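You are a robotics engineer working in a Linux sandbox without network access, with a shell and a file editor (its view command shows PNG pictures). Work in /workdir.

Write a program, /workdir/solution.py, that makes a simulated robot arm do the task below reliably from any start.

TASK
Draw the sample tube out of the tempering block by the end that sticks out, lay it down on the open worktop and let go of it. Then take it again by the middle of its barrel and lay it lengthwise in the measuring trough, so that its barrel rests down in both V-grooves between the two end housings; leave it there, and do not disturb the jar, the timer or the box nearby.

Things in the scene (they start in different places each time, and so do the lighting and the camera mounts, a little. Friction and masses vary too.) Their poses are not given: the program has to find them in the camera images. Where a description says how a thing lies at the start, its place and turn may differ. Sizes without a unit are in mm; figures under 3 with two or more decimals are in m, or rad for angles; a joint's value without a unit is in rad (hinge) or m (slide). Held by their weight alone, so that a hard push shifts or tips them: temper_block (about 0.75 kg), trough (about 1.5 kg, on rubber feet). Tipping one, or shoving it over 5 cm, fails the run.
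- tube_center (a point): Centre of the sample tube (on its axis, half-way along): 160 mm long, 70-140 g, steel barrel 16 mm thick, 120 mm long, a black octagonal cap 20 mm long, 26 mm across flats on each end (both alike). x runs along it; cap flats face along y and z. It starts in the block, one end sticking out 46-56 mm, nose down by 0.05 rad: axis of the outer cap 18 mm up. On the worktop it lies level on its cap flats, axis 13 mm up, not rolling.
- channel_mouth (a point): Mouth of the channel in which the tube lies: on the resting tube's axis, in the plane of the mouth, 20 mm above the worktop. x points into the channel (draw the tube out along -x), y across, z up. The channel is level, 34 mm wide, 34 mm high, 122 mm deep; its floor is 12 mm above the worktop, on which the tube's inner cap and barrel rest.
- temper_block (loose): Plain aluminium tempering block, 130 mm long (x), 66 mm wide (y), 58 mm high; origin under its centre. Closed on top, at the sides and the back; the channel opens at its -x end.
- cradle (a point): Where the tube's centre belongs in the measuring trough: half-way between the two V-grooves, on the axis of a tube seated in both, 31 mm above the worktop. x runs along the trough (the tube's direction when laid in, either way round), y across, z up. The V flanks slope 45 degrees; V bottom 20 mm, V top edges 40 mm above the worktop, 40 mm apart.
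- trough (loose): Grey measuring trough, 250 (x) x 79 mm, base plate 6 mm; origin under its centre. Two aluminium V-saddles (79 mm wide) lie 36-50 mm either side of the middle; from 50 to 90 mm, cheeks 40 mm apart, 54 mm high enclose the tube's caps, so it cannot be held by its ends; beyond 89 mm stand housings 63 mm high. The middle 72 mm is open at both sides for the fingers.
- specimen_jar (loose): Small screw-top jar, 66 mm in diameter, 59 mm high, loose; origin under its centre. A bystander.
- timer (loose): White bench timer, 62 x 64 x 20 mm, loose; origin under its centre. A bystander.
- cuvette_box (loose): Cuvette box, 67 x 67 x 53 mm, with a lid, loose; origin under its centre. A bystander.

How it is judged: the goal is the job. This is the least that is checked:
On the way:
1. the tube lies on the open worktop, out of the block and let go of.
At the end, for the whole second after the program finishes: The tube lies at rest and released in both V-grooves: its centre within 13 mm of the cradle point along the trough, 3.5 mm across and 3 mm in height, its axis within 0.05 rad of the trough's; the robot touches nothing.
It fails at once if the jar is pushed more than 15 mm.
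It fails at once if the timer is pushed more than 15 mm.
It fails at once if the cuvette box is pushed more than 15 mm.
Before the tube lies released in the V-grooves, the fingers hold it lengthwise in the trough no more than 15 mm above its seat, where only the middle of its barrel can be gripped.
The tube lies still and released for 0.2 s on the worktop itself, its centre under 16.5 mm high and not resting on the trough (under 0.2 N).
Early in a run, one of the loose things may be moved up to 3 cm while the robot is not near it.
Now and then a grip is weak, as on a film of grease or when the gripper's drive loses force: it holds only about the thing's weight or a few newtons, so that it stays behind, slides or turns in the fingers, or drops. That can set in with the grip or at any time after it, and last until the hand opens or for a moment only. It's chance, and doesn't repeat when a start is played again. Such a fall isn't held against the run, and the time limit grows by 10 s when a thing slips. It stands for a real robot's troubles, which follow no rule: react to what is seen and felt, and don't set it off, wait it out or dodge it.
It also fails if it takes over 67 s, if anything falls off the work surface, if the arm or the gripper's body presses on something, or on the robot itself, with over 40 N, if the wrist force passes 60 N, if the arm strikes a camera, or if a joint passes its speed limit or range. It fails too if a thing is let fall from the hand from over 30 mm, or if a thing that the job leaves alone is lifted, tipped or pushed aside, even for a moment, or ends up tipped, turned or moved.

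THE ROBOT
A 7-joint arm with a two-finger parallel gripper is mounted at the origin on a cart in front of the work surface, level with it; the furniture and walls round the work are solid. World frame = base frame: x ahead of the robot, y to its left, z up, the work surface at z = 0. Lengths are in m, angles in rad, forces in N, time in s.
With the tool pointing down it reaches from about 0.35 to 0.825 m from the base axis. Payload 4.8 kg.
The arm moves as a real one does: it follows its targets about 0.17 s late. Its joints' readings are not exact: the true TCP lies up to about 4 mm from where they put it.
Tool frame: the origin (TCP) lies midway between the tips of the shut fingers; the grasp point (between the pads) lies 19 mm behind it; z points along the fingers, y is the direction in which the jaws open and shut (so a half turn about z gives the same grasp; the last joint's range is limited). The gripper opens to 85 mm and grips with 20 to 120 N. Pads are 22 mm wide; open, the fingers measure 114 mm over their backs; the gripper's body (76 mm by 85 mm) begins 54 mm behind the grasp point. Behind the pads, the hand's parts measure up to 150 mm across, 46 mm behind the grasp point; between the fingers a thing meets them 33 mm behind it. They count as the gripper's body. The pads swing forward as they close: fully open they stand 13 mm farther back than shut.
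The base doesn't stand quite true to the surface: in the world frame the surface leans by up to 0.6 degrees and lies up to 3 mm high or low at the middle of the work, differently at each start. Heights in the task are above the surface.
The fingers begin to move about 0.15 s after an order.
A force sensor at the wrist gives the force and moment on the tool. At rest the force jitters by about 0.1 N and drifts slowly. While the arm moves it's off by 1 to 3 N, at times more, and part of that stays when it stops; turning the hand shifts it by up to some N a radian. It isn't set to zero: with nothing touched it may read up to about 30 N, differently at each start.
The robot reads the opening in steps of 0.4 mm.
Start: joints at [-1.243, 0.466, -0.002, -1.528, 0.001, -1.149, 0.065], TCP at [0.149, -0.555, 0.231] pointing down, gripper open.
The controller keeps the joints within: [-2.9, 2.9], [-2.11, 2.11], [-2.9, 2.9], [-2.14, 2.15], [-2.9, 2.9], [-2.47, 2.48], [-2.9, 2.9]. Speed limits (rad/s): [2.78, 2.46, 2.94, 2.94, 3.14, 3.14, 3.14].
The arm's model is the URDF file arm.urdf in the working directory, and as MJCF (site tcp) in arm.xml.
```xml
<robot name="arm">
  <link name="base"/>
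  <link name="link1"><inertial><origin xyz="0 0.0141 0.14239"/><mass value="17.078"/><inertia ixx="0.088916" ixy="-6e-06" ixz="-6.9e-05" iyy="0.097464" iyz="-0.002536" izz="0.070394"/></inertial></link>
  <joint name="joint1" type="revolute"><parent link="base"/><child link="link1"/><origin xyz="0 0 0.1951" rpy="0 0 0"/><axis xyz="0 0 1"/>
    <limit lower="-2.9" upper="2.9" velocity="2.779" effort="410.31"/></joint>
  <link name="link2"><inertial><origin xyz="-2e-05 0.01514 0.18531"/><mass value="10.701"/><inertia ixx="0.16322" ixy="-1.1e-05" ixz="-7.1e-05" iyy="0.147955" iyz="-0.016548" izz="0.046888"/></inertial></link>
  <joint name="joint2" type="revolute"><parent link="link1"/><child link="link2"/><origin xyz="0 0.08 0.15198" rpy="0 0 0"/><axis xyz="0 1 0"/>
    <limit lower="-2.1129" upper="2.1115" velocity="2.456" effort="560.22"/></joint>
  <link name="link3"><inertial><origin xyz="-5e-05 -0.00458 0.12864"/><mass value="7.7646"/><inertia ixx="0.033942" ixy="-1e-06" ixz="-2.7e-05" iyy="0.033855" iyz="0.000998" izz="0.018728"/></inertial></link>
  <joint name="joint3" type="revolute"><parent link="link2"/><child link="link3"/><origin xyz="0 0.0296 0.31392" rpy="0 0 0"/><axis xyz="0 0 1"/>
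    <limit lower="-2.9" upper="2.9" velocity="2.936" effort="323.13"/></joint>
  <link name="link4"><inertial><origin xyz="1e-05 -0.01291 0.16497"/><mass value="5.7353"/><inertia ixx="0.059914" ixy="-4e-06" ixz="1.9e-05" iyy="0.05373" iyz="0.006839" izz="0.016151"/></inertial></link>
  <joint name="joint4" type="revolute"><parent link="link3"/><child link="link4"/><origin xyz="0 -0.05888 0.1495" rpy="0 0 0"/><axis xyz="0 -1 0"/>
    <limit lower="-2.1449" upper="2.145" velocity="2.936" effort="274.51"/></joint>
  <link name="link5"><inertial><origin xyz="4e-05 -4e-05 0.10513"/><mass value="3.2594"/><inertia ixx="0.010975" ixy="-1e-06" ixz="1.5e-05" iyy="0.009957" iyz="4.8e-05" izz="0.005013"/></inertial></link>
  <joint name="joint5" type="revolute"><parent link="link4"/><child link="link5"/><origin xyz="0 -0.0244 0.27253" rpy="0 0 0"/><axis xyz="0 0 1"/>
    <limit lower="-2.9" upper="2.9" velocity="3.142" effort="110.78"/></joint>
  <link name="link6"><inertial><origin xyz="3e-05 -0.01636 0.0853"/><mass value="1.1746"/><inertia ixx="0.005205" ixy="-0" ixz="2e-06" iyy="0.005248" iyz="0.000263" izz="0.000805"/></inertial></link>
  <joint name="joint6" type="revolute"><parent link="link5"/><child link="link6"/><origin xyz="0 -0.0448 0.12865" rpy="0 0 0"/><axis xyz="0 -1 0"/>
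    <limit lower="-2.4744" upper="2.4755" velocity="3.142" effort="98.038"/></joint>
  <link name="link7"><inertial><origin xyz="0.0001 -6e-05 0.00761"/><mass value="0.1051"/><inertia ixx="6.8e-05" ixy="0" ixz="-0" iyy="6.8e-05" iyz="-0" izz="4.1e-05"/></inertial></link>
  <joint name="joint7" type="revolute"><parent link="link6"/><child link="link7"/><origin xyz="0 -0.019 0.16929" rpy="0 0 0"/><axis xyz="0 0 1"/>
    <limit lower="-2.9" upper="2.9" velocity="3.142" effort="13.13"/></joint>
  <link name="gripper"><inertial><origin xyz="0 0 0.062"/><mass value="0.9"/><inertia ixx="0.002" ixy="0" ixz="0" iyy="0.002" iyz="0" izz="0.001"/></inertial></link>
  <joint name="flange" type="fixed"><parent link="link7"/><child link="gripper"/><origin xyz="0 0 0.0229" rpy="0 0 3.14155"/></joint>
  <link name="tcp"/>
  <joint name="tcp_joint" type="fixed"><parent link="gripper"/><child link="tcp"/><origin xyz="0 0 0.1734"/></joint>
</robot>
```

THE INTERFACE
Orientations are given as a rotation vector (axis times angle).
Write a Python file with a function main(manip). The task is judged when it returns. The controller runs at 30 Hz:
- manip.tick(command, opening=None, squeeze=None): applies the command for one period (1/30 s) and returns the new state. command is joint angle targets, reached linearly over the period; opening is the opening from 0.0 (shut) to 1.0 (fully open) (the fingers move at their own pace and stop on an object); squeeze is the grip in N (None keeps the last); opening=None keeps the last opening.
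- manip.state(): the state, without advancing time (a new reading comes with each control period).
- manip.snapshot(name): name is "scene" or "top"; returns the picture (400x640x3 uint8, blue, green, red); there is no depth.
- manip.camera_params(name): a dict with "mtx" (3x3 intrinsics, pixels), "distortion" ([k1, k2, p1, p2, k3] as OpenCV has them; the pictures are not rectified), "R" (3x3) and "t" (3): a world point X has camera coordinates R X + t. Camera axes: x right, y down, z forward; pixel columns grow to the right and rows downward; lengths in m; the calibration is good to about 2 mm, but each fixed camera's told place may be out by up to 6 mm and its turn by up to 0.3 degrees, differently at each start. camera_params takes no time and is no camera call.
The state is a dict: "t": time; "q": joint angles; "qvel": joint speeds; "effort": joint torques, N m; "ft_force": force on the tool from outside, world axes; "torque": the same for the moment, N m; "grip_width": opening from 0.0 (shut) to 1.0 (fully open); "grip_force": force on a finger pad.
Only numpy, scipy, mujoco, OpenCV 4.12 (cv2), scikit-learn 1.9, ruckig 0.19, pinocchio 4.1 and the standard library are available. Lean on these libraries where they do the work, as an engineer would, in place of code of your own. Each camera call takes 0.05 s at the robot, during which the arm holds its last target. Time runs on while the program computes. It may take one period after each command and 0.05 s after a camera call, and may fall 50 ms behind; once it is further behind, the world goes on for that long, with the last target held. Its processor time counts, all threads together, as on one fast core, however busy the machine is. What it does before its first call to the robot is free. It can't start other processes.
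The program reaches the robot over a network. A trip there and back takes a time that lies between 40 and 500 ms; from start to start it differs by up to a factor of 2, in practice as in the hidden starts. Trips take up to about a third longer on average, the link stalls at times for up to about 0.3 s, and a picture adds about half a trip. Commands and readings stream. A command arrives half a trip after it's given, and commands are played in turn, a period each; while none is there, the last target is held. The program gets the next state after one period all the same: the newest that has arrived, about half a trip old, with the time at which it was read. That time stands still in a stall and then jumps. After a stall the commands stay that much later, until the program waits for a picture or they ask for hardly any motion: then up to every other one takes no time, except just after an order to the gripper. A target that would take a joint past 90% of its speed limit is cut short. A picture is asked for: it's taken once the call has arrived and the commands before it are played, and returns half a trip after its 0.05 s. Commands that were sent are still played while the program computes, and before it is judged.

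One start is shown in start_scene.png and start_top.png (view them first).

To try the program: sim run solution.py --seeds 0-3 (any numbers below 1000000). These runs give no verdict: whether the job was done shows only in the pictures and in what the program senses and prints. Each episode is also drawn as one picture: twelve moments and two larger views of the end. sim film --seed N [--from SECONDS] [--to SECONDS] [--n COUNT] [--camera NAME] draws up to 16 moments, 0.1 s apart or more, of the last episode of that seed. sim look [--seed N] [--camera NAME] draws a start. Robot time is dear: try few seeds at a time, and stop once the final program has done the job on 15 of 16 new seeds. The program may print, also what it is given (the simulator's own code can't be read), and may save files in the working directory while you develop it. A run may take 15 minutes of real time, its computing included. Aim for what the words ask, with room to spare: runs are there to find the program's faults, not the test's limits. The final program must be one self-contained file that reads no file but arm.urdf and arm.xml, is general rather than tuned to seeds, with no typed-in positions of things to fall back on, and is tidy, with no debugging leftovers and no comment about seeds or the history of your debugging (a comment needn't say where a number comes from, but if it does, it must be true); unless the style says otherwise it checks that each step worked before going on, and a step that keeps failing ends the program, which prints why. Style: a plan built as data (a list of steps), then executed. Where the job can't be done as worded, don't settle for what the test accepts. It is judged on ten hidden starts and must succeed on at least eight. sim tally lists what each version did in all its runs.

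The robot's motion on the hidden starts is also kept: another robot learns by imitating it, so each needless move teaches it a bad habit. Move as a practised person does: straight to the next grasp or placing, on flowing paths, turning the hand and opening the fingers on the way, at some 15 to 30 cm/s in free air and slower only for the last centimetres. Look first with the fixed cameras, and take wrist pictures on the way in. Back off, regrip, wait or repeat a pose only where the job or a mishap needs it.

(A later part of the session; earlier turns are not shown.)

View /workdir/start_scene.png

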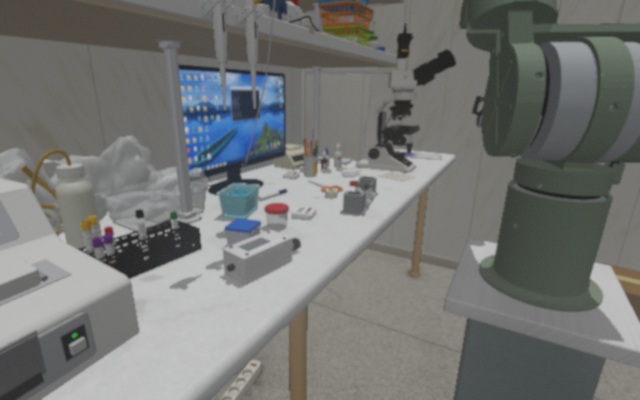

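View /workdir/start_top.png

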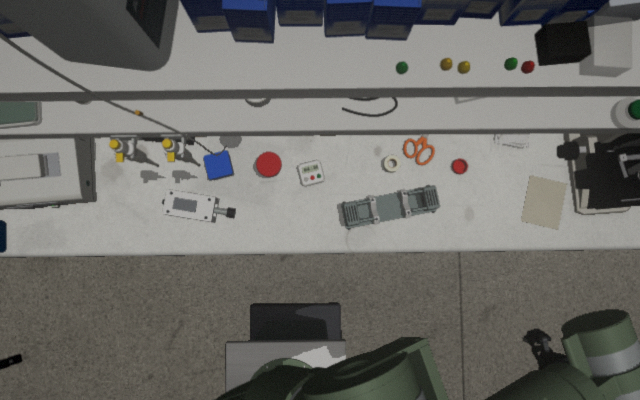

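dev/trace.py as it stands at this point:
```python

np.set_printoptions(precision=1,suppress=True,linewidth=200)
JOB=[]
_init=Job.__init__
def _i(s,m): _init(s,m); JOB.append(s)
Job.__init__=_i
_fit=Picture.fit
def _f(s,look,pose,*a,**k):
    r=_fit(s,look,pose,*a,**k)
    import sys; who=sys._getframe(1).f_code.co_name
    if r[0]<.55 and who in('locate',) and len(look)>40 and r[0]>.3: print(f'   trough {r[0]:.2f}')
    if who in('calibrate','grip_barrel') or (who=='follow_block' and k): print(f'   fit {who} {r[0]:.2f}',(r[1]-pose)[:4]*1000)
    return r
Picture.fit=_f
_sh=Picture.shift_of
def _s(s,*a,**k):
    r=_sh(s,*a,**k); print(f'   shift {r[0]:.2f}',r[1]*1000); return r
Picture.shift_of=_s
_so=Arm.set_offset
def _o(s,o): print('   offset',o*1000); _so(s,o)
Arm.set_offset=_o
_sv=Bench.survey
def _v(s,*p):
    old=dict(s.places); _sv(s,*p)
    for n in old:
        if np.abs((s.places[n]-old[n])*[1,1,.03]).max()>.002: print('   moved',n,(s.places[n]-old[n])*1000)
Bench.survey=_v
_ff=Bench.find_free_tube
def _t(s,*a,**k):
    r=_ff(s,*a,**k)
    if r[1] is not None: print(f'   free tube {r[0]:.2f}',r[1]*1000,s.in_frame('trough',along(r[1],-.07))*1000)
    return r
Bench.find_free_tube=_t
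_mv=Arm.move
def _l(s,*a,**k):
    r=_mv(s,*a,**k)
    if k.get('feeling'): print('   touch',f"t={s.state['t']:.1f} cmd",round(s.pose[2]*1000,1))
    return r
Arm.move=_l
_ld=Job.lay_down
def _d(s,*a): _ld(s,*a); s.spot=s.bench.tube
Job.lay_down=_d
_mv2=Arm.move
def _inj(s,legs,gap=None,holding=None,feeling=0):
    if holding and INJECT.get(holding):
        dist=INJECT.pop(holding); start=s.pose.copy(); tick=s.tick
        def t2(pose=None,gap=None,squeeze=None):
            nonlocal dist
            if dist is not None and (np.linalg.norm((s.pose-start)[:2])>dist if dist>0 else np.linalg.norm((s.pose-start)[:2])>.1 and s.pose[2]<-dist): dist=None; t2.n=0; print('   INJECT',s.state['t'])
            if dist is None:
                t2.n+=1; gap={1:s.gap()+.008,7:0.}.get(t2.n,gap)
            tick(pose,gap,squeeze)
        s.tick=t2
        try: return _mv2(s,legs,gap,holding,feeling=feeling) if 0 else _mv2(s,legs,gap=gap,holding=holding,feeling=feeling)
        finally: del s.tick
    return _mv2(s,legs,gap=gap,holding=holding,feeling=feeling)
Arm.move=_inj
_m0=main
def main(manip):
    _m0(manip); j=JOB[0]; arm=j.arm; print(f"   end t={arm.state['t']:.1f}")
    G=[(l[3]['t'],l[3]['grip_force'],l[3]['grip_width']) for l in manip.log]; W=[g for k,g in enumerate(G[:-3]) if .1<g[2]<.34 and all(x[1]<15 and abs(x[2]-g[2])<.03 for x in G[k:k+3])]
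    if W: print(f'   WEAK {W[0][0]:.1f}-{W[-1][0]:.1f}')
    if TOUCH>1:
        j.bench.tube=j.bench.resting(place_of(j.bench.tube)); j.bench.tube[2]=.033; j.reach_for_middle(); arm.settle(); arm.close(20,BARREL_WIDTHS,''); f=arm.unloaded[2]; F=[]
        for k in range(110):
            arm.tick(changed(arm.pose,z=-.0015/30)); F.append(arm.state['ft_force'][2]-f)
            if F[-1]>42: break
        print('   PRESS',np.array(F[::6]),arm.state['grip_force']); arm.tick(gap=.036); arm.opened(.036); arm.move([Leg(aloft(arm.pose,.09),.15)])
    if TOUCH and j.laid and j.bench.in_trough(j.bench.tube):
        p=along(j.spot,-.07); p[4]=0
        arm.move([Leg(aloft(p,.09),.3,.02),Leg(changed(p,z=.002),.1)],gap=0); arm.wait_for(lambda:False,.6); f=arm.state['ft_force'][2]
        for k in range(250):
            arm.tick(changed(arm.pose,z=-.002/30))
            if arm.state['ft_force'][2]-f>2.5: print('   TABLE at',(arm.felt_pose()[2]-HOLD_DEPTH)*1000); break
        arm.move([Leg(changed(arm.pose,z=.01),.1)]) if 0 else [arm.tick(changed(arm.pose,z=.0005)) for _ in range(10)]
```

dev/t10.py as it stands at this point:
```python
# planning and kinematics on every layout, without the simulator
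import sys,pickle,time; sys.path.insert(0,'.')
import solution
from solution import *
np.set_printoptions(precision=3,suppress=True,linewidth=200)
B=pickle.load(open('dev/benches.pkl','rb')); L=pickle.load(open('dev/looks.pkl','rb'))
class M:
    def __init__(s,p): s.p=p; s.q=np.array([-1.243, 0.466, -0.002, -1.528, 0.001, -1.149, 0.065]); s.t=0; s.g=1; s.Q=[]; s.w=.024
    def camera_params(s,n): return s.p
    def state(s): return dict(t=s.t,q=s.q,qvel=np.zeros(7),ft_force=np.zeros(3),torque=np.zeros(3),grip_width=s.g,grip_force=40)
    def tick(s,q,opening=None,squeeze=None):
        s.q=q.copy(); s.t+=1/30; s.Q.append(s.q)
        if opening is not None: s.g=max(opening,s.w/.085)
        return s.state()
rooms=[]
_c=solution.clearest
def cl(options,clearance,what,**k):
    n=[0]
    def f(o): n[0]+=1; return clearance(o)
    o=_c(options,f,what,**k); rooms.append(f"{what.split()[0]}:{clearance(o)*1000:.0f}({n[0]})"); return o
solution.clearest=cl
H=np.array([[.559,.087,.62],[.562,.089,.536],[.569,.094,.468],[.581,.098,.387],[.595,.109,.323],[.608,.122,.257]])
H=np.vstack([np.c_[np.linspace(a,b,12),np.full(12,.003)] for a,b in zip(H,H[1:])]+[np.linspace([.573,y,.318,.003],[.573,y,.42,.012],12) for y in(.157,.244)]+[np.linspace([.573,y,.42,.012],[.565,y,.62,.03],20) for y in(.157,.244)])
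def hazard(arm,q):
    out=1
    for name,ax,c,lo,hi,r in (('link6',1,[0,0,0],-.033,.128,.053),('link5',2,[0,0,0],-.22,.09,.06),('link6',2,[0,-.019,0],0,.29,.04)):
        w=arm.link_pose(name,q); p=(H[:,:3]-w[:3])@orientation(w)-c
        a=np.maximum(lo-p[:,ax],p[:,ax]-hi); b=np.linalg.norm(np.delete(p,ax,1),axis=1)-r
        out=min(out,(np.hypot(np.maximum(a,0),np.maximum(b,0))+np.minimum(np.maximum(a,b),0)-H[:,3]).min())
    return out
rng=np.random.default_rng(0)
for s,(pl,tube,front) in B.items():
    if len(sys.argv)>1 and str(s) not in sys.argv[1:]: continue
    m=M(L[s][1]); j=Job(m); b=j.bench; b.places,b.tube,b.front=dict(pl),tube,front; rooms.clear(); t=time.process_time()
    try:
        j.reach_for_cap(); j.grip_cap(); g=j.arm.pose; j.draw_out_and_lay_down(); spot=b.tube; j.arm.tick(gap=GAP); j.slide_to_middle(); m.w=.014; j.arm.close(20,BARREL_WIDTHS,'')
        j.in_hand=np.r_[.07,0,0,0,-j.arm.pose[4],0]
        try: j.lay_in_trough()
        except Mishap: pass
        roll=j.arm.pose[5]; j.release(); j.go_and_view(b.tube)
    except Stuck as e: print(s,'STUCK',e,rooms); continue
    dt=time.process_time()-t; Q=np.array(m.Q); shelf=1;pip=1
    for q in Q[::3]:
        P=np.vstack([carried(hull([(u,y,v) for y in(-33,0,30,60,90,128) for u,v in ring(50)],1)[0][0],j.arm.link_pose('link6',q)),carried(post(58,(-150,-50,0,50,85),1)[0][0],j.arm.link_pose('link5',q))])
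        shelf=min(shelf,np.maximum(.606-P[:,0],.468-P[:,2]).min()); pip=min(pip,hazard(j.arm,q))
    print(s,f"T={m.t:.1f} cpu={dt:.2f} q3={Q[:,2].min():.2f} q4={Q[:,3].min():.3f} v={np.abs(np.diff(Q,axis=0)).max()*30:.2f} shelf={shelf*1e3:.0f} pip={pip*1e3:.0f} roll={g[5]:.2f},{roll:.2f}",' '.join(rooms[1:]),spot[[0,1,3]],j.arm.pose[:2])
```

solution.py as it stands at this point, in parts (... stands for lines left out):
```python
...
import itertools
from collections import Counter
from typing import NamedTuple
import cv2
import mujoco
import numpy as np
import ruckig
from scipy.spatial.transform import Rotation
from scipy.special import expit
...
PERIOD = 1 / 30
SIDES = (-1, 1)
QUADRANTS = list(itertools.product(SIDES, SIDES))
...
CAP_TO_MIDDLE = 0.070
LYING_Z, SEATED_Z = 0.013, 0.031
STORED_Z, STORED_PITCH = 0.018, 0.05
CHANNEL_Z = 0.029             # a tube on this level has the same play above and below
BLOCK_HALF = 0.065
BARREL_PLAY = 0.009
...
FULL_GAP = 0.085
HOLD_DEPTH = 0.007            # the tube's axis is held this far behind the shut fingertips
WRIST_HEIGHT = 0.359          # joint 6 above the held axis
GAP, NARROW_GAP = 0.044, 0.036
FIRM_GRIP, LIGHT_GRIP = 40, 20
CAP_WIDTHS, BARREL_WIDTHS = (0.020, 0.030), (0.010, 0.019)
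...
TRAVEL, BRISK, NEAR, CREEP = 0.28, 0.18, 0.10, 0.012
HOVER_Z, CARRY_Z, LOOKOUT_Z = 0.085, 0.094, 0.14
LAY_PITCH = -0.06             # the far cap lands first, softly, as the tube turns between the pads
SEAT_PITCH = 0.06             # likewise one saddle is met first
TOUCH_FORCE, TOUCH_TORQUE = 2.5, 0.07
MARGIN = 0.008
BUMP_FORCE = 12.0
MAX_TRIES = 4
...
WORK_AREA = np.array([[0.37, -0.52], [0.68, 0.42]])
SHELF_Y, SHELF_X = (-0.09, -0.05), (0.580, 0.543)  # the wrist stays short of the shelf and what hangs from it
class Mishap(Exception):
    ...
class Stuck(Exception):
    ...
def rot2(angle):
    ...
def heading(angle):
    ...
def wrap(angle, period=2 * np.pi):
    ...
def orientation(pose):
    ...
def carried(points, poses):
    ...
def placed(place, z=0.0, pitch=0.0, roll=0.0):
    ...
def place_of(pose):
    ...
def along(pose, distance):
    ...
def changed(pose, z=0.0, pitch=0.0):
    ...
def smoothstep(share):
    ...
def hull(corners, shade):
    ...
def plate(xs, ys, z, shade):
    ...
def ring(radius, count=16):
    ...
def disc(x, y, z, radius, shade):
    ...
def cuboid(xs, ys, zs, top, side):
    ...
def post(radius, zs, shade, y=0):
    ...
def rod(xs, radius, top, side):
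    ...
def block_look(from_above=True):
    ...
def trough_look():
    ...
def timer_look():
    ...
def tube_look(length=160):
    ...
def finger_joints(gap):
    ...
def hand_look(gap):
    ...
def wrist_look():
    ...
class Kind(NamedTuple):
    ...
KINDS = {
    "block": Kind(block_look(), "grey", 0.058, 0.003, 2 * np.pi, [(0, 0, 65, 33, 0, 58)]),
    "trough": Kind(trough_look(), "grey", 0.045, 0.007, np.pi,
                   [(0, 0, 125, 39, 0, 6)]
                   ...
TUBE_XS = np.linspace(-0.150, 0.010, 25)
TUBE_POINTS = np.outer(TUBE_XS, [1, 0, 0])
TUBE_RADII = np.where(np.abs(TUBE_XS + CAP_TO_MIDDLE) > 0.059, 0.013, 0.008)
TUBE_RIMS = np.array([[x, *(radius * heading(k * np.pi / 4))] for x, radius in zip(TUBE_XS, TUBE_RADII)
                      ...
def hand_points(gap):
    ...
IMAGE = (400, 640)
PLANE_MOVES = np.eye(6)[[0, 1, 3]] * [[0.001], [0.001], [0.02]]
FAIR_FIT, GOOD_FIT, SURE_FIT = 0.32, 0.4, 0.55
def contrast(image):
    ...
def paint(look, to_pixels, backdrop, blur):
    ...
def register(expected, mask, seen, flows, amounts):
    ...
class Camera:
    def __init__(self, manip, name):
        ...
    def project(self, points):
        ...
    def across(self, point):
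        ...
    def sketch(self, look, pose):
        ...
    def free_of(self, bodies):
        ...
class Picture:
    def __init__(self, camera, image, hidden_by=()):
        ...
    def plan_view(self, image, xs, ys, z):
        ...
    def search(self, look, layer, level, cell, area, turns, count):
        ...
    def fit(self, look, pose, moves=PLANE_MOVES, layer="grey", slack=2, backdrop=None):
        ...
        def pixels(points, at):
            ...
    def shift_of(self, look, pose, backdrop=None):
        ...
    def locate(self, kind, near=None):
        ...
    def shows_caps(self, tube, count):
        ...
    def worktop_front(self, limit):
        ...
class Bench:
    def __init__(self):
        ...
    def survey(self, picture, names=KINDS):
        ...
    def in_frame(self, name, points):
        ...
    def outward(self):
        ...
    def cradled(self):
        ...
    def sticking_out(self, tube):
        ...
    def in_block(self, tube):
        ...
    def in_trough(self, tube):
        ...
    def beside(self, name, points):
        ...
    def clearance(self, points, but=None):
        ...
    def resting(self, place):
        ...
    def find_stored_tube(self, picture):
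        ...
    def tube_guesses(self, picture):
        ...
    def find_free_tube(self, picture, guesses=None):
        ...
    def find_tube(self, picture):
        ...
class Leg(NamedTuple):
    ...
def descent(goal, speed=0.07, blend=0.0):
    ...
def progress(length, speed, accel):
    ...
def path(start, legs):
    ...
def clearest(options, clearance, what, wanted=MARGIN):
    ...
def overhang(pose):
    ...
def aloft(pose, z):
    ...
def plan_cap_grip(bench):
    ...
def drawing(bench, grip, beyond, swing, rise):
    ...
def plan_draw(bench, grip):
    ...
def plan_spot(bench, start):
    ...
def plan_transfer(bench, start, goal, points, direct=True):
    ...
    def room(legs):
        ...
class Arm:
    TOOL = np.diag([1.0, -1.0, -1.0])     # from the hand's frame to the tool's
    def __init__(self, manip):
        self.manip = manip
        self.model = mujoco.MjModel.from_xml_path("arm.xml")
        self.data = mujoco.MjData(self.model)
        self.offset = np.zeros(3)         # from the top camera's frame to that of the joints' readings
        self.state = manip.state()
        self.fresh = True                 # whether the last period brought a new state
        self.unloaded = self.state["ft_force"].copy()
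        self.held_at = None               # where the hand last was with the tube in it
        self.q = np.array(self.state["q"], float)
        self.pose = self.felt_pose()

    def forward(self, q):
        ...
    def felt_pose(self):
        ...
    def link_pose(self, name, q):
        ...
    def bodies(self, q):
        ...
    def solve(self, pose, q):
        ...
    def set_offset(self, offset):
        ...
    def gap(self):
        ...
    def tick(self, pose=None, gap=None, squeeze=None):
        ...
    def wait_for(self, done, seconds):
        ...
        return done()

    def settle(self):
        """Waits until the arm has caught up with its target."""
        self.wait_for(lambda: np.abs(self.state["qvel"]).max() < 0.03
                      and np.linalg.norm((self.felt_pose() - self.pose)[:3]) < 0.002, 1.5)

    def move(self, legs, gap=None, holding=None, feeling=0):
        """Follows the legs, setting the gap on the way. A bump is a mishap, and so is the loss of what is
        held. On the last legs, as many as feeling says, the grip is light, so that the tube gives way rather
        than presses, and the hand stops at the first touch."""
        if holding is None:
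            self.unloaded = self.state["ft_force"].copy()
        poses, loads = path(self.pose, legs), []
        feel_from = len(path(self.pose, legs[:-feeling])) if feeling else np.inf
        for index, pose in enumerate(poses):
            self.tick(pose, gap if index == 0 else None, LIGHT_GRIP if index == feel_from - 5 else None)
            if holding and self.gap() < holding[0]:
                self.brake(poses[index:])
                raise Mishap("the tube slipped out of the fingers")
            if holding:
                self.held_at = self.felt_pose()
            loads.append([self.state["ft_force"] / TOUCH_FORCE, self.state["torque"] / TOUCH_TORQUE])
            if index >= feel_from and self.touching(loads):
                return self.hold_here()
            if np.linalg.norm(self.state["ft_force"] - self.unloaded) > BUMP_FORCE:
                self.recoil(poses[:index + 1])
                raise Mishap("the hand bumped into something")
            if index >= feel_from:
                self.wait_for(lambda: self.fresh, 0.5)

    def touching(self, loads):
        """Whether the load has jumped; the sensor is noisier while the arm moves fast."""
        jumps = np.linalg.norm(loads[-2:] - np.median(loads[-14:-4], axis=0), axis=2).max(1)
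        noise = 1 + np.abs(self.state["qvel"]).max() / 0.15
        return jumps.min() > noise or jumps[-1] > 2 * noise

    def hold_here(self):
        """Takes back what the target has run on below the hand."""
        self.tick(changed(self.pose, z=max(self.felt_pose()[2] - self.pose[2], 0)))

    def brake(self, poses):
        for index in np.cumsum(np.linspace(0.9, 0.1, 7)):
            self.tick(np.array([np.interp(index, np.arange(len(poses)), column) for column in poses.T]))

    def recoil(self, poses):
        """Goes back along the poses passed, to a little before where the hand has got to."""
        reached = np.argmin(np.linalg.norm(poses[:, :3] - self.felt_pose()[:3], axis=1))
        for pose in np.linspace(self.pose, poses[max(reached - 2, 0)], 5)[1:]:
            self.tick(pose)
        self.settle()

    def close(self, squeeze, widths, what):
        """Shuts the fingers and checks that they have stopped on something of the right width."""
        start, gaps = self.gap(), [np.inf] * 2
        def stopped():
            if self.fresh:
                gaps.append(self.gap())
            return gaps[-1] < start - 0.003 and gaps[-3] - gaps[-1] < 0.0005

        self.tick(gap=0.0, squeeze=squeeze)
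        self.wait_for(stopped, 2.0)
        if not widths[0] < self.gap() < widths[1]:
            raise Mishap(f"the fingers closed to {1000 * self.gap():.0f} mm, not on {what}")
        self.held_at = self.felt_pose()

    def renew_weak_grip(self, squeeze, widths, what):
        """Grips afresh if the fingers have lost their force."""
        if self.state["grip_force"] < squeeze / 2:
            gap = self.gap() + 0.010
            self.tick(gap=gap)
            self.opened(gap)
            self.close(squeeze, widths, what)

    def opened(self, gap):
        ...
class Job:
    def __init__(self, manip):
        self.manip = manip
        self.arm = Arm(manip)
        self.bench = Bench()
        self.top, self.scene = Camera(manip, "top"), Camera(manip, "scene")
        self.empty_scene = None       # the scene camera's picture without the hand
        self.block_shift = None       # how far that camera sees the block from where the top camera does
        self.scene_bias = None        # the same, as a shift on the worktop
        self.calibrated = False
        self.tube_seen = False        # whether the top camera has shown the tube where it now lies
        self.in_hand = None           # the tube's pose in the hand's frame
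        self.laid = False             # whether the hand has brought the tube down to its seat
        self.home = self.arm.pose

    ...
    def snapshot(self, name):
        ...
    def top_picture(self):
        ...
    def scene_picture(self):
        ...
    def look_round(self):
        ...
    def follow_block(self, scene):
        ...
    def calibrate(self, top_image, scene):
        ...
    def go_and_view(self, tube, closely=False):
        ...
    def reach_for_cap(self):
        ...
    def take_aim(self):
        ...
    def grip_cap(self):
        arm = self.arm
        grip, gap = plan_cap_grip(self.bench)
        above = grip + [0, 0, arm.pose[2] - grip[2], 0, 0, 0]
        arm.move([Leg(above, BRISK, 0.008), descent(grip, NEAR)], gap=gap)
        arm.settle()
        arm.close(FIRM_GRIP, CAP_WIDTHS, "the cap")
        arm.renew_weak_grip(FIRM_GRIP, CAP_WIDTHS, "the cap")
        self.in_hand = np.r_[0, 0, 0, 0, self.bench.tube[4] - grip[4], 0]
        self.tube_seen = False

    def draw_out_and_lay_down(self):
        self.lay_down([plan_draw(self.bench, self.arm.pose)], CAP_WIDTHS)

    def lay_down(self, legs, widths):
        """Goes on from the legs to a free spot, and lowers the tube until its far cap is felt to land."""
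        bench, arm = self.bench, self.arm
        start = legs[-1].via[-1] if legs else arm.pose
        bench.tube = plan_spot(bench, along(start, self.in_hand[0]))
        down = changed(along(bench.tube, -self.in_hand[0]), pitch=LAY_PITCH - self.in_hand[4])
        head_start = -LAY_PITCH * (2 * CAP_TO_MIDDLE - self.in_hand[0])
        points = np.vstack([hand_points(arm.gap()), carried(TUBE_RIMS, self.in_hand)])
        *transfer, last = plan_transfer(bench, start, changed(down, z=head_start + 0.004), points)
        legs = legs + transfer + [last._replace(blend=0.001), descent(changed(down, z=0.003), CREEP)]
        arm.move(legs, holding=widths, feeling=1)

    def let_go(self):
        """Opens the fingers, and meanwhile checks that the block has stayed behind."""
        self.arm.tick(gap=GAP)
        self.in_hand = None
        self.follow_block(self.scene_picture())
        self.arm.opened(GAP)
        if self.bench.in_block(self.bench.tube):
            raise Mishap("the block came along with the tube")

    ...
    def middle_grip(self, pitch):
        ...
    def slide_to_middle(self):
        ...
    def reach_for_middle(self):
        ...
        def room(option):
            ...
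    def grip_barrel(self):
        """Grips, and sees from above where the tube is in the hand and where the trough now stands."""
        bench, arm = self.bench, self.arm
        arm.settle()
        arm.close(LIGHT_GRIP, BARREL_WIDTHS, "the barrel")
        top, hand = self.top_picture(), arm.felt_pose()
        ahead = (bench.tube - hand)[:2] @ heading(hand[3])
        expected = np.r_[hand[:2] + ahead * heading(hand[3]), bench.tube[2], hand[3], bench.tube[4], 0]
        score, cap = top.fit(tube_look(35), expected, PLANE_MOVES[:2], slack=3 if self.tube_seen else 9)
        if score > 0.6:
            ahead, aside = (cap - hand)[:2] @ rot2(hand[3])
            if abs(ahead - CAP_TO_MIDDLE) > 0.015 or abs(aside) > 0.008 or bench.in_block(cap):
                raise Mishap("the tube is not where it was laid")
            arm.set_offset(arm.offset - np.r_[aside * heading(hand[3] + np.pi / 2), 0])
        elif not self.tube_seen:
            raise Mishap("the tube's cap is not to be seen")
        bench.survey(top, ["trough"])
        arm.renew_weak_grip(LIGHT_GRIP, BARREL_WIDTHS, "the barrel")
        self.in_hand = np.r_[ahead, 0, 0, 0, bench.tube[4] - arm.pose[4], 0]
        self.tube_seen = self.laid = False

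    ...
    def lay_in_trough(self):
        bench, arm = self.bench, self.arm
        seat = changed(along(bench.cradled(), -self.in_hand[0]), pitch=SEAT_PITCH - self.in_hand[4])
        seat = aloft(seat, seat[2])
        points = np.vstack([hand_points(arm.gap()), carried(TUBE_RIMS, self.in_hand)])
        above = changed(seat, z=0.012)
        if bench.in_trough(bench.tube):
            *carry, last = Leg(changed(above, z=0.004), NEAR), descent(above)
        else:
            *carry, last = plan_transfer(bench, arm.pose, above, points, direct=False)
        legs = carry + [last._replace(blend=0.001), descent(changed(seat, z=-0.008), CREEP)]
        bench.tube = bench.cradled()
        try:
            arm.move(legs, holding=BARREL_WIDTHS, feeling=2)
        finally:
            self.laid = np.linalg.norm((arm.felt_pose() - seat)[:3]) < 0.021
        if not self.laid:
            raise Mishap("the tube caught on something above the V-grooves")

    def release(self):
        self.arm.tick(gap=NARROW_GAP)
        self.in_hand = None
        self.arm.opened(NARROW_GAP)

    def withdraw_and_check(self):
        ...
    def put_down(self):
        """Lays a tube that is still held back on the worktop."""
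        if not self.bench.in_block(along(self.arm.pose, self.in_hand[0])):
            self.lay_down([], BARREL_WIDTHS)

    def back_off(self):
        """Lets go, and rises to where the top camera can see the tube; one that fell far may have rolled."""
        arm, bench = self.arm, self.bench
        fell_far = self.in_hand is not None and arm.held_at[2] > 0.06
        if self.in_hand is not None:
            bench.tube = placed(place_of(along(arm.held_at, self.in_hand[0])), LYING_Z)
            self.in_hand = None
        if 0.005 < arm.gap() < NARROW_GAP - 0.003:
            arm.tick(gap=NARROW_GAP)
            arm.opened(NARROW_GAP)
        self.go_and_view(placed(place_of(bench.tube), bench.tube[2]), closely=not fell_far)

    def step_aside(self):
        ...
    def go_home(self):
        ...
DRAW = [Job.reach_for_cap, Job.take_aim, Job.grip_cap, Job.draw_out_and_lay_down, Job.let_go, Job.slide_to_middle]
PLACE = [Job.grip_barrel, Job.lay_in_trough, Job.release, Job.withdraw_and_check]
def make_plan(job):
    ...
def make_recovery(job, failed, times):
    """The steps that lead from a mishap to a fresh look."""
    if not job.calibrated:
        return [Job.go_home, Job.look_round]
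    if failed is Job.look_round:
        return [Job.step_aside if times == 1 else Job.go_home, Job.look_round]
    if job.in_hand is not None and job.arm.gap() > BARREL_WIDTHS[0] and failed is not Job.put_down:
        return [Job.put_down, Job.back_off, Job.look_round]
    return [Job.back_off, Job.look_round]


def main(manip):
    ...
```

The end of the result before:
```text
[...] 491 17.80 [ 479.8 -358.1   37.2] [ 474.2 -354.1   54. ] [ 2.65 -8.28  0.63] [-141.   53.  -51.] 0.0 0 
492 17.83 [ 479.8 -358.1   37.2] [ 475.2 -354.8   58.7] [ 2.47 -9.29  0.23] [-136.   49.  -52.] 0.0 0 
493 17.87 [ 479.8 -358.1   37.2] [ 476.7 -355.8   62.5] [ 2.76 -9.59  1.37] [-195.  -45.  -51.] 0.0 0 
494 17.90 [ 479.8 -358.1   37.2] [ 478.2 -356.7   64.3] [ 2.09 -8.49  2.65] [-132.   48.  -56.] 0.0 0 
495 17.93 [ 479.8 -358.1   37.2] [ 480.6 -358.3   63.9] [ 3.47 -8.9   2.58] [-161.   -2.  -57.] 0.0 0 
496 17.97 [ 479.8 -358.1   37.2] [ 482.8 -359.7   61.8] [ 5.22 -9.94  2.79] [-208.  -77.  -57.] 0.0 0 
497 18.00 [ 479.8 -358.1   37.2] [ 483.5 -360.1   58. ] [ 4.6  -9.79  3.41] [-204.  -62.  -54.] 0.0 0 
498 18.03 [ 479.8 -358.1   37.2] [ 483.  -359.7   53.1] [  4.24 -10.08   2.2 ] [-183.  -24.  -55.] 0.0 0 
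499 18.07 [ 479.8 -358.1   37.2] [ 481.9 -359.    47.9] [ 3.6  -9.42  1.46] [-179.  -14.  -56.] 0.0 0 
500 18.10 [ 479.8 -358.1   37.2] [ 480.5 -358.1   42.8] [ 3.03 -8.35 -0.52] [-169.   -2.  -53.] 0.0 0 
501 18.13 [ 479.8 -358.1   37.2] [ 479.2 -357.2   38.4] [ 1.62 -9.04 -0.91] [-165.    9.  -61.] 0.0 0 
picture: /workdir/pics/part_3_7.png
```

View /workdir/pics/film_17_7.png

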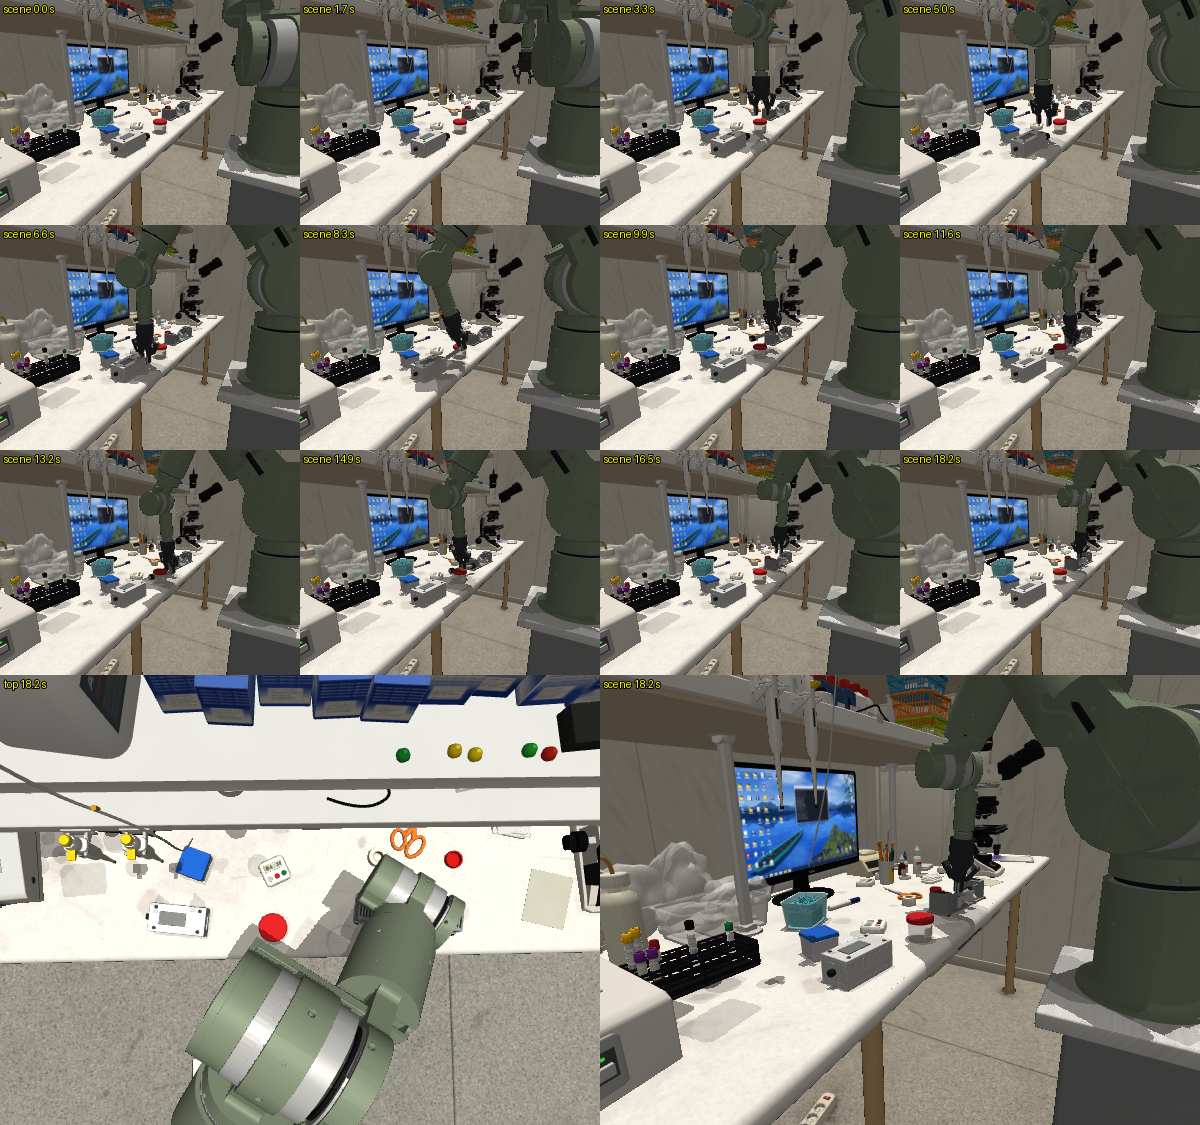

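```bash
cd /workdir && export OMP_NUM_THREADS=1 OPENBLAS_NUM_THREADS=1; cat > /tmp/e.py <<'E'
exec(open('dev/ed.py').read())
R("""        self.held_at = None               # where the hand last was with the tube in it
""","""        self.holding = None               # the least and most width of what the fingers hold
        self.held_at = None               # where the hand last was with the tube in it
""")
SEC("    def move(self, legs","    def touching(",'''    def move(self, legs, gap=None, feeling=0):
        """Follows the legs, setting the gap on the way. A bump is a mishap, and so is the loss of what is
        held. On the last legs, as many as feeling says, the grip is light, so that the tube gives way rather
        than presses, and the hand stops at the first touch."""
        if self.pose[2] > HOVER_Z - 0.01 and not self.holding:
            self.unloaded = self.state["ft_force"].copy()
        poses, loads, least_load = path(self.pose, legs), [], np.inf
        feel_from = len(path(self.pose, legs[:-feeling])) if feeling else np.inf
        for index, pose in enumerate(poses):
            self.tick(pose, gap if index == 0 else None, LIGHT_GRIP if index == feel_from - 5 else None)
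            if self.holding and self.gap() < self.holding[0]:
                self.holding = None
                self.brake(poses[index:])
                raise Mishap("the tube slipped out of the fingers")
            if self.holding:
                self.held_at = self.felt_pose()
            loads.append([self.state["ft_force"] / TOUCH_FORCE, self.state["torque"] / TOUCH_TORQUE])
            if index >= feel_from and self.touching(loads):
                return self.hold_here()
            load = np.linalg.norm(self.state["ft_force"] - self.unloaded)
            least_load = min(least_load, load)
            if load > least_load + BUMP_FORCE:
                self.recoil(poses[:index + 1])
                raise Mishap("the hand bumped into something")
            if index >= feel_from:
                self.wait_for(lambda: self.fresh, 0.5)

''')
SEC("    def brake(self","    def recoil(",'''    def brake(self, poses):
        """Slows to a stop along the poses ahead, opening the fingers and staying above the fallen tube."""
        floor = self.felt_pose()[2]
        for index in np.cumsum(np.linspace(0.9, 0.1, 7)):
            pose = np.array([np.interp(index, np.arange(len(poses)), column) for column in poses.T])
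            pose[2] = max(pose[2], min(floor, self.pose[2] + 0.003))
            self.tick(pose, NARROW_GAP)

''')
R("""        self.held_at = self.felt_pose()

    def renew""","""        self.holding, self.held_at = widths, self.felt_pose()

    def renew""")
SEC("    def renew_weak_grip","# ------",'''    def renew_weak_grip(self, squeeze, what):
        """Grips afresh if the fingers have lost their force."""
        if self.state["grip_force"] < squeeze / 2:
            widths = self.holding
            self.open(self.gap() + 0.010)
            self.close(squeeze, widths, what)

    def open(self, gap, meanwhile=None):
        self.holding = None
        self.tick(gap=gap)
        if meanwhile:
            meanwhile()
        if not self.wait_for(lambda: self.gap() > gap - 0.003, 2.0):
            raise Mishap("the fingers did not open")


''')
R('arm.renew_weak_grip(FIRM_GRIP, CAP_WIDTHS, "the cap")','arm.renew_weak_grip(FIRM_GRIP, "the cap")')
R('arm.renew_weak_grip(LIGHT_GRIP, BARREL_WIDTHS, "the barrel")','arm.renew_weak_grip(LIGHT_GRIP, "the barrel")')
R("self.lay_down([plan_draw(self.bench, self.arm.pose)], CAP_WIDTHS)","self.lay_down([plan_draw(self.bench, self.arm.pose)])")
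R("def lay_down(self, legs, widths):","def lay_down(self, legs):")
R("arm.move(legs, holding=widths, feeling=1)","arm.move(legs, feeling=1)")
R("""        self.arm.tick(gap=GAP)
        self.in_hand = None
        self.follow_block(self.scene_picture())
        self.arm.opened(GAP)
""","""        self.in_hand = None
        self.arm.open(GAP, meanwhile=lambda: self.follow_block(self.scene_picture()))
""")
R("""        try:
            arm.move(legs, holding=BARREL_WIDTHS, feeling=2)
        finally:
            self.laid = np.linalg.norm((arm.felt_pose() - seat)[:3]) < 0.021
""","""        arm.move(legs, feeling=2)
        self.laid = np.linalg.norm((arm.felt_pose() - seat)[:3]) < 0.021
""")
R("""        self.arm.tick(gap=NARROW_GAP)
        self.in_hand = None
        self.arm.opened(NARROW_GAP)
""","""        self.in_hand = None
        self.arm.open(NARROW_GAP)
""")
R("self.lay_down([], BARREL_WIDTHS)","self.lay_down([])")
R("""        if 0.005 < arm.gap() < NARROW_GAP - 0.003:
            arm.tick(gap=NARROW_GAP)
            arm.opened(NARROW_GAP)
""","""        if arm.holding or arm.gap() < NARROW_GAP - 0.003:
            arm.open(NARROW_GAP)
""")
R("job.in_hand is not None and job.arm.gap() > BARREL_WIDTHS[0] and failed","job.in_hand is not None and job.arm.holding and failed")
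W()
t=open('dev/trace.py').read()
t=t.replace("def _inj(s,legs,gap=None,holding=None,feeling=0):\n","def _inj(s,legs,gap=None,feeling=0):\n    holding=s.holding\n")
t=t.replace("_mv2(s,legs,gap,holding,feeling=feeling) if 0 else ","").replace("holding=holding,","")
t=t.replace("gap={1:s.gap()+.008,7:0.}.get(t2.n,gap)","gap={1:s.gap()+.004,4:0.}.get(t2.n,gap)")
open('dev/trace.py','w').write(t)
t=open('dev/t10.py').read().replace("j.arm.tick(gap=GAP)","j.arm.open(GAP)"); open('dev/t10.py','w').write(t)
E
python /tmp/e.py; python dev/t10.py 1 2 7; sed -n '/^class Job/,$p' solution.py
```

```text
1 T=15.4 cpu=0.59 q3=-0.25 q4=-2.082 v=1.13 shelf=34 pip=18 roll=0.02,0.06 grip:43(1) draw:24(1) lay:18(1) carry:17(1) carry:17(1) [ 0.5    0.001 -1.405] [ 0.322 -0.22 ]
2 T=14.5 cpu=0.63 q3=-0.22 q4=-2.078 v=1.06 shelf=36 pip=39 roll=0.00,0.05 grip:42(1) draw:48(1) lay:18(1) carry:17(1) carry:17(1) [ 0.462 -0.059 -1.723] [ 0.342 -0.187]
7 T=17.0 cpu=1.10 q3=-0.27 q4=-2.084 v=1.15 shelf=29 pip=38 roll=0.00,0.12 grip:50(1) draw:5(63) lay:8(40) carry:3(2) carry:8(1) [ 0.449 -0.178 -2.008] [ 0.355 -0.243]
class Job:
    def __init__(self, manip):
        self.manip = manip
        self.arm = Arm(manip)
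        self.bench = Bench()
        self.top, self.scene = Camera(manip, "top"), Camera(manip, "scene")
        self.empty_scene = None       # the scene camera's picture without the hand
        self.block_shift = None       # how far that camera sees the block from where the top camera does
        self.scene_bias = None        # the same, as a shift on the worktop
        self.calibrated = False
        self.tube_seen = False        # whether the top camera has shown the tube where it now lies
        self.in_hand = None           # the tube's pose in the hand's frame
        self.laid = False             # whether the hand has brought the tube down to its seat
        self.home = self.arm.pose

    # Looking

    def snapshot(self, name):
        image = self.manip.snapshot(name)
        self.arm.state = self.manip.state()
        return image

    def top_picture(self):
        image = self.snapshot("top")
        return Picture(self.top, image, self.arm.bodies(self.arm.state["q"]))

    def scene_picture(self):
        return Picture(self.scene, self.snapshot("scene"))

    def look_round(self):
        """Finds the things and the tube."""
        bench = self.bench
        top, scene = self.top_picture(), self.scene_picture()
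        if self.calibrated:
            self.follow_block(scene)
        bench.survey(top)
        bench.tube, self.tube_seen = bench.find_tube(top), True
        if not self.calibrated:
            block, self.empty_scene = placed(bench.places["block"]), scene.layers["grey"]
            score, self.block_shift = scene.shift_of(block_look(False), block)
            if score < FAIR_FIT:
                raise Mishap("the scene camera does not show the block")
            self.scene_bias = scene.fit(block_look(False), block, PLANE_MOVES[:2], slack=9)[1] - block

    def follow_block(self, scene):
        """Carries over any move of the block that the scene camera shows, and returns whether it shows the
        block at all. That camera sees a shift well and a turn poorly, so only a clear turn counts."""
        look, before = block_look(False), placed(self.bench.places["block"]) + self.scene_bias
        score, now = max((scene.fit(look, before, PLANE_MOVES[:2], slack=slack) for slack in (2, 18)),
                         key=lambda fit: fit[0])
        turned_score, turned = scene.fit(look, now)
        if turned_score > score + 0.04 and abs(turned[3] - now[3]) > 0.05:
            score, now = turned_score, turned
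        move = place_of(now - before)
        if np.linalg.norm(move) < 0.0035:
            return score > FAIR_FIT / 2
        if score > FAIR_FIT:
            self.bench.places["block"] = self.bench.places["block"] + move
        return score > FAIR_FIT

    def calibrate(self, top_image, scene):
        """Finds the offset between the top camera's frame and the joints' readings. That camera shows
        the wrist; the scene camera shows the hand beside the block, which also gives the height."""
        arm, q = self.arm, self.arm.state["q"]
        wrist, hand = arm.link_pose("link6", q), arm.felt_pose() + np.r_[arm.offset, 0, 0, 0]
        look = [((carried(corners, hand) - wrist[:3]) @ orientation(wrist), shade)
                for corners, shade in reversed(hand_look(arm.gap()))] + wrist_look()
        score, seen = Picture(self.top, top_image, arm.bodies(q)[:1]).fit(look, wrist, PLANE_MOVES[:2], slack=7)
        offset, spread = ((wrist - seen)[:3], 0.001) if score > GOOD_FIT else (np.zeros(3), 0.004)
        doubt = np.diag([spread, spread, 0.003]) ** 2
        score, hand_shift = scene.shift_of(hand_look(arm.gap()), hand, self.empty_scene)
        if score < FAIR_FIT:
            raise Mishap("the hand is not to be seen")
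        axes = self.scene.across(placed(self.bench.places["block"])[:3])
        gain = doubt @ axes.T @ np.linalg.inv(axes @ doubt @ axes.T + np.diag([0.0015, 0.0007]) ** 2)
        arm.set_offset(offset + gain @ (self.block_shift - hand_shift - axes @ offset))
        self.calibrated = True

    def go_and_view(self, tube, closely=False):
        """Takes the hand the short way to where the top camera can see past it: the whole of a tube and
        its surroundings, or closely, from above its barrel, only the leading end."""
        arm = self.arm
        yaw = np.clip(arm.pose[3], -2.0, 0.0)
        aside = [placed([*(reach * heading(azimuth)), yaw], LOOKOUT_Z)
                 for reach in (0.39, 0.43, 0.48) for azimuth in np.arange(-1.2, 0.2, 0.1)]
        options = [(pose, 0.175, 0.035) for pose in sorted(aside, key=lambda pose: np.linalg.norm((pose - arm.pose)[:2]))]
        if closely:
            above = [aloft(changed(along(tube, -back), pitch=-0.1), CARRY_Z) for back in (0.08, 0.10, 0.12)]
            options = [(pose, 0.065, 0.012) for pose in above] + options
        for pose, length, half_width in options:
            view = np.array([[x, y, 0] for x in np.linspace(-length, 0.02, 8) for y in (-half_width, half_width)])
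            columns, rows = np.clip(self.top.project(carried(view, tube)).astype(int), 0, [639, 399]).T
            if self.top.free_of(arm.bodies(arm.solve(pose, arm.q)))[rows, columns].all():
                arm.move([Leg(aloft(arm.pose, max(arm.pose[2], CARRY_Z)), BRISK, 0.03), Leg(pose, TRAVEL)])
                return arm.settle()
        raise Stuck("the arm hides the tube from everywhere")

    # Drawing the tube

    def reach_for_cap(self):
        grip, gap = plan_cap_grip(self.bench)
        self.arm.move([Leg(grip + [0, 0, HOVER_Z - grip[2], 0, 0, 0], TRAVEL)], gap=gap)
        self.arm.settle()

    def take_aim(self):
        """Looks again from above the cap: at the hand itself, and for things that have been moved."""
        bench = self.bench
        scene, top_image = self.scene_picture(), self.snapshot("top")
        first_time = not self.calibrated
        if first_time:
            self.calibrate(top_image, scene)
        stored, yaw = bench.in_frame("block", bench.tube), bench.outward()
        if not self.follow_block(scene) and first_time:
            raise Mishap("the block is not to be seen")
        block = bench.places["block"]
        bench.tube = np.r_[block[:2] + rot2(block[2]) @ stored, bench.tube[2:] + [0, bench.outward() - yaw, 0, 0]]
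        bench.survey(Picture(self.top, top_image, self.arm.bodies(self.arm.state["q"])), KINDS.keys() - {"block"})

    def grip_cap(self):
        arm = self.arm
        grip, gap = plan_cap_grip(self.bench)
        above = grip + [0, 0, arm.pose[2] - grip[2], 0, 0, 0]
        arm.move([Leg(above, BRISK, 0.008), descent(grip, NEAR)], gap=gap)
        arm.settle()
        arm.close(FIRM_GRIP, CAP_WIDTHS, "the cap")
        arm.renew_weak_grip(FIRM_GRIP, "the cap")
        self.in_hand = np.r_[0, 0, 0, 0, self.bench.tube[4] - grip[4], 0]
        self.tube_seen = False

    def draw_out_and_lay_down(self):
        self.lay_down([plan_draw(self.bench, self.arm.pose)])

    def lay_down(self, legs):
        """Goes on from the legs to a free spot, and lowers the tube until its far cap is felt to land."""
        bench, arm = self.bench, self.arm
        start = legs[-1].via[-1] if legs else arm.pose
        bench.tube = plan_spot(bench, along(start, self.in_hand[0]))
        down = changed(along(bench.tube, -self.in_hand[0]), pitch=LAY_PITCH - self.in_hand[4])
        head_start = -LAY_PITCH * (2 * CAP_TO_MIDDLE - self.in_hand[0])
        points = np.vstack([hand_points(arm.gap()), carried(TUBE_RIMS, self.in_hand)])
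        *transfer, last = plan_transfer(bench, start, changed(down, z=head_start + 0.004), points)
        legs = legs + transfer + [last._replace(blend=0.001), descent(changed(down, z=0.003), CREEP)]
        arm.move(legs, feeling=1)

    def let_go(self):
        """Opens the fingers, and meanwhile checks that the block has stayed behind."""
        self.in_hand = None
        self.arm.open(GAP, meanwhile=lambda: self.follow_block(self.scene_picture()))
        if self.bench.in_block(self.bench.tube):
            raise Mishap("the block came along with the tube")

    # Taking it by the middle

    def middle_grip(self, pitch):
        return changed(along(self.bench.tube, -CAP_TO_MIDDLE), pitch=pitch)

    def slide_to_middle(self):
        self.arm.move([Leg(self.middle_grip(self.arm.pose[4]), BRISK)])

    def reach_for_middle(self):
        """Comes down on a tube that has been found lying somewhere."""
        grips = [along(self.middle_grip(0.0), shift) for shift in (0, -0.01, 0.01)]
        options = [(aloft(grip, grip[2]), gap) for grip in grips for gap in (GAP, NARROW_GAP, 0.028)]

        def room(option):
            points = carried(hand_points(option[1]), option[0])
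            return min(self.bench.clearance(points), points[:, 2].min())

        grip, gap = clearest(options, room, "grip the barrel", wanted=0.005)
        self.arm.move([Leg(aloft(grip, max(HOVER_Z, grip[2] + 0.04)), TRAVEL, 0.02), descent(grip, NEAR)], gap=gap)

    def grip_barrel(self):
        """Grips, and sees from above where the tube is in the hand and where the trough now stands."""
        bench, arm = self.bench, self.arm
        arm.settle()
        arm.close(LIGHT_GRIP, BARREL_WIDTHS, "the barrel")
        top, hand = self.top_picture(), arm.felt_pose()
        ahead = (bench.tube - hand)[:2] @ heading(hand[3])
        expected = np.r_[hand[:2] + ahead * heading(hand[3]), bench.tube[2], hand[3], bench.tube[4], 0]
        score, cap = top.fit(tube_look(35), expected, PLANE_MOVES[:2], slack=3 if self.tube_seen else 9)
        if score > 0.6:
            ahead, aside = (cap - hand)[:2] @ rot2(hand[3])
            if abs(ahead - CAP_TO_MIDDLE) > 0.015 or abs(aside) > 0.008 or bench.in_block(cap):
                raise Mishap("the tube is not where it was laid")
            arm.set_offset(arm.offset - np.r_[aside * heading(hand[3] + np.pi / 2), 0])
        elif not self.tube_seen:
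            raise Mishap("the tube's cap is not to be seen")
        bench.survey(top, ["trough"])
        arm.renew_weak_grip(LIGHT_GRIP, "the barrel")
        self.in_hand = np.r_[ahead, 0, 0, 0, bench.tube[4] - arm.pose[4], 0]
        self.tube_seen = self.laid = False

    # Laying it in the trough

    def lay_in_trough(self):
        bench, arm = self.bench, self.arm
        seat = changed(along(bench.cradled(), -self.in_hand[0]), pitch=SEAT_PITCH - self.in_hand[4])
        seat = aloft(seat, seat[2])
        points = np.vstack([hand_points(arm.gap()), carried(TUBE_RIMS, self.in_hand)])
        above = changed(seat, z=0.012)
        if bench.in_trough(bench.tube):
            *carry, last = Leg(changed(above, z=0.004), NEAR), descent(above)
        else:
            *carry, last = plan_transfer(bench, arm.pose, above, points, direct=False)
        legs = carry + [last._replace(blend=0.001), descent(changed(seat, z=-0.008), CREEP)]
        bench.tube = bench.cradled()
        arm.move(legs, feeling=2)
        self.laid = np.linalg.norm((arm.felt_pose() - seat)[:3]) < 0.021
        if not self.laid:
            raise Mishap("the tube caught on something above the V-grooves")

    def release(self):
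        self.in_hand = None
        self.arm.open(NARROW_GAP)

    def withdraw_and_check(self):
        bench = self.bench
        self.go_and_view(bench.tube)
        top = self.top_picture()
        bench.survey(top, ["trough"])
        score, tube = bench.find_free_tube(top, [bench.cradled()])
        if score < GOOD_FIT or not bench.in_trough(tube):
            raise Mishap("the tube does not lie in the V-grooves")

    # After a mishap

    def put_down(self):
        """Lays a tube that is still held back on the worktop."""
        if not self.bench.in_block(along(self.arm.pose, self.in_hand[0])):
            self.lay_down([])

    def back_off(self):
        """Lets go, and rises to where the top camera can see the tube; one that fell far may have rolled."""
        arm, bench = self.arm, self.bench
        fell_far = self.in_hand is not None and arm.held_at[2] > 0.06
        if self.in_hand is not None:
            bench.tube = placed(place_of(along(arm.held_at, self.in_hand[0])), LYING_Z)
            self.in_hand = None
        if arm.holding or arm.gap() < NARROW_GAP - 0.003:
            arm.open(NARROW_GAP)
        self.go_and_view(placed(place_of(bench.tube), bench.tube[2]), closely=not fell_far)

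    def step_aside(self):
        self.go_and_view(self.bench.tube)

    def go_home(self):
        self.arm.move([Leg(aloft(self.arm.pose, LOOKOUT_Z), BRISK, 0.05), Leg(self.home, TRAVEL)])
        self.arm.settle()


# ---------------------------------------------------------------- the plan

DRAW = [Job.reach_for_cap, Job.take_aim, Job.grip_cap, Job.draw_out_and_lay_down, Job.let_go, Job.slide_to_middle]
PLACE = [Job.grip_barrel, Job.lay_in_trough, Job.release, Job.withdraw_and_check]


def make_plan(job):
    """The steps that remain, from where the tube has been found."""
    bench = job.bench
    if bench.in_block(bench.tube):
        return DRAW + PLACE
    if job.laid and bench.in_trough(bench.tube):
        return []
    return [Job.reach_for_middle] + PLACE


def make_recovery(job, failed, times):
    """The steps that lead from a mishap to a fresh look."""
    if not job.calibrated:
        return [Job.go_home, Job.look_round]
    if failed is Job.look_round:
        return [Job.step_aside if times == 1 else Job.go_home, Job.look_round]
    if job.in_hand is not None and job.arm.holding and failed is not Job.put_down:
        return [Job.put_down, Job.back_off, Job.look_round]
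    return [Job.back_off, Job.look_round]


def main(manip):
    job = Job(manip)
    plan, failures = [Job.look_round], Counter()
    while plan:
        step, *plan = plan
        try:
            step(job)
            if step is Job.look_round:
                plan, failures[step] = make_plan(job), 0
        except Mishap as mishap:
            print(f"{step.__name__}: {mishap}")
            failures[step] += 1
            if failures[step] == MAX_TRIES:
                print(f"Giving up: {step.__name__} has failed {MAX_TRIES} times.")
                return
            plan = make_recovery(job, step, failures[step])
        except Stuck as reason:
            print(f"Giving up at {step.__name__}: {reason}.")
            return
    print("The tube lies in the V-grooves.")
```

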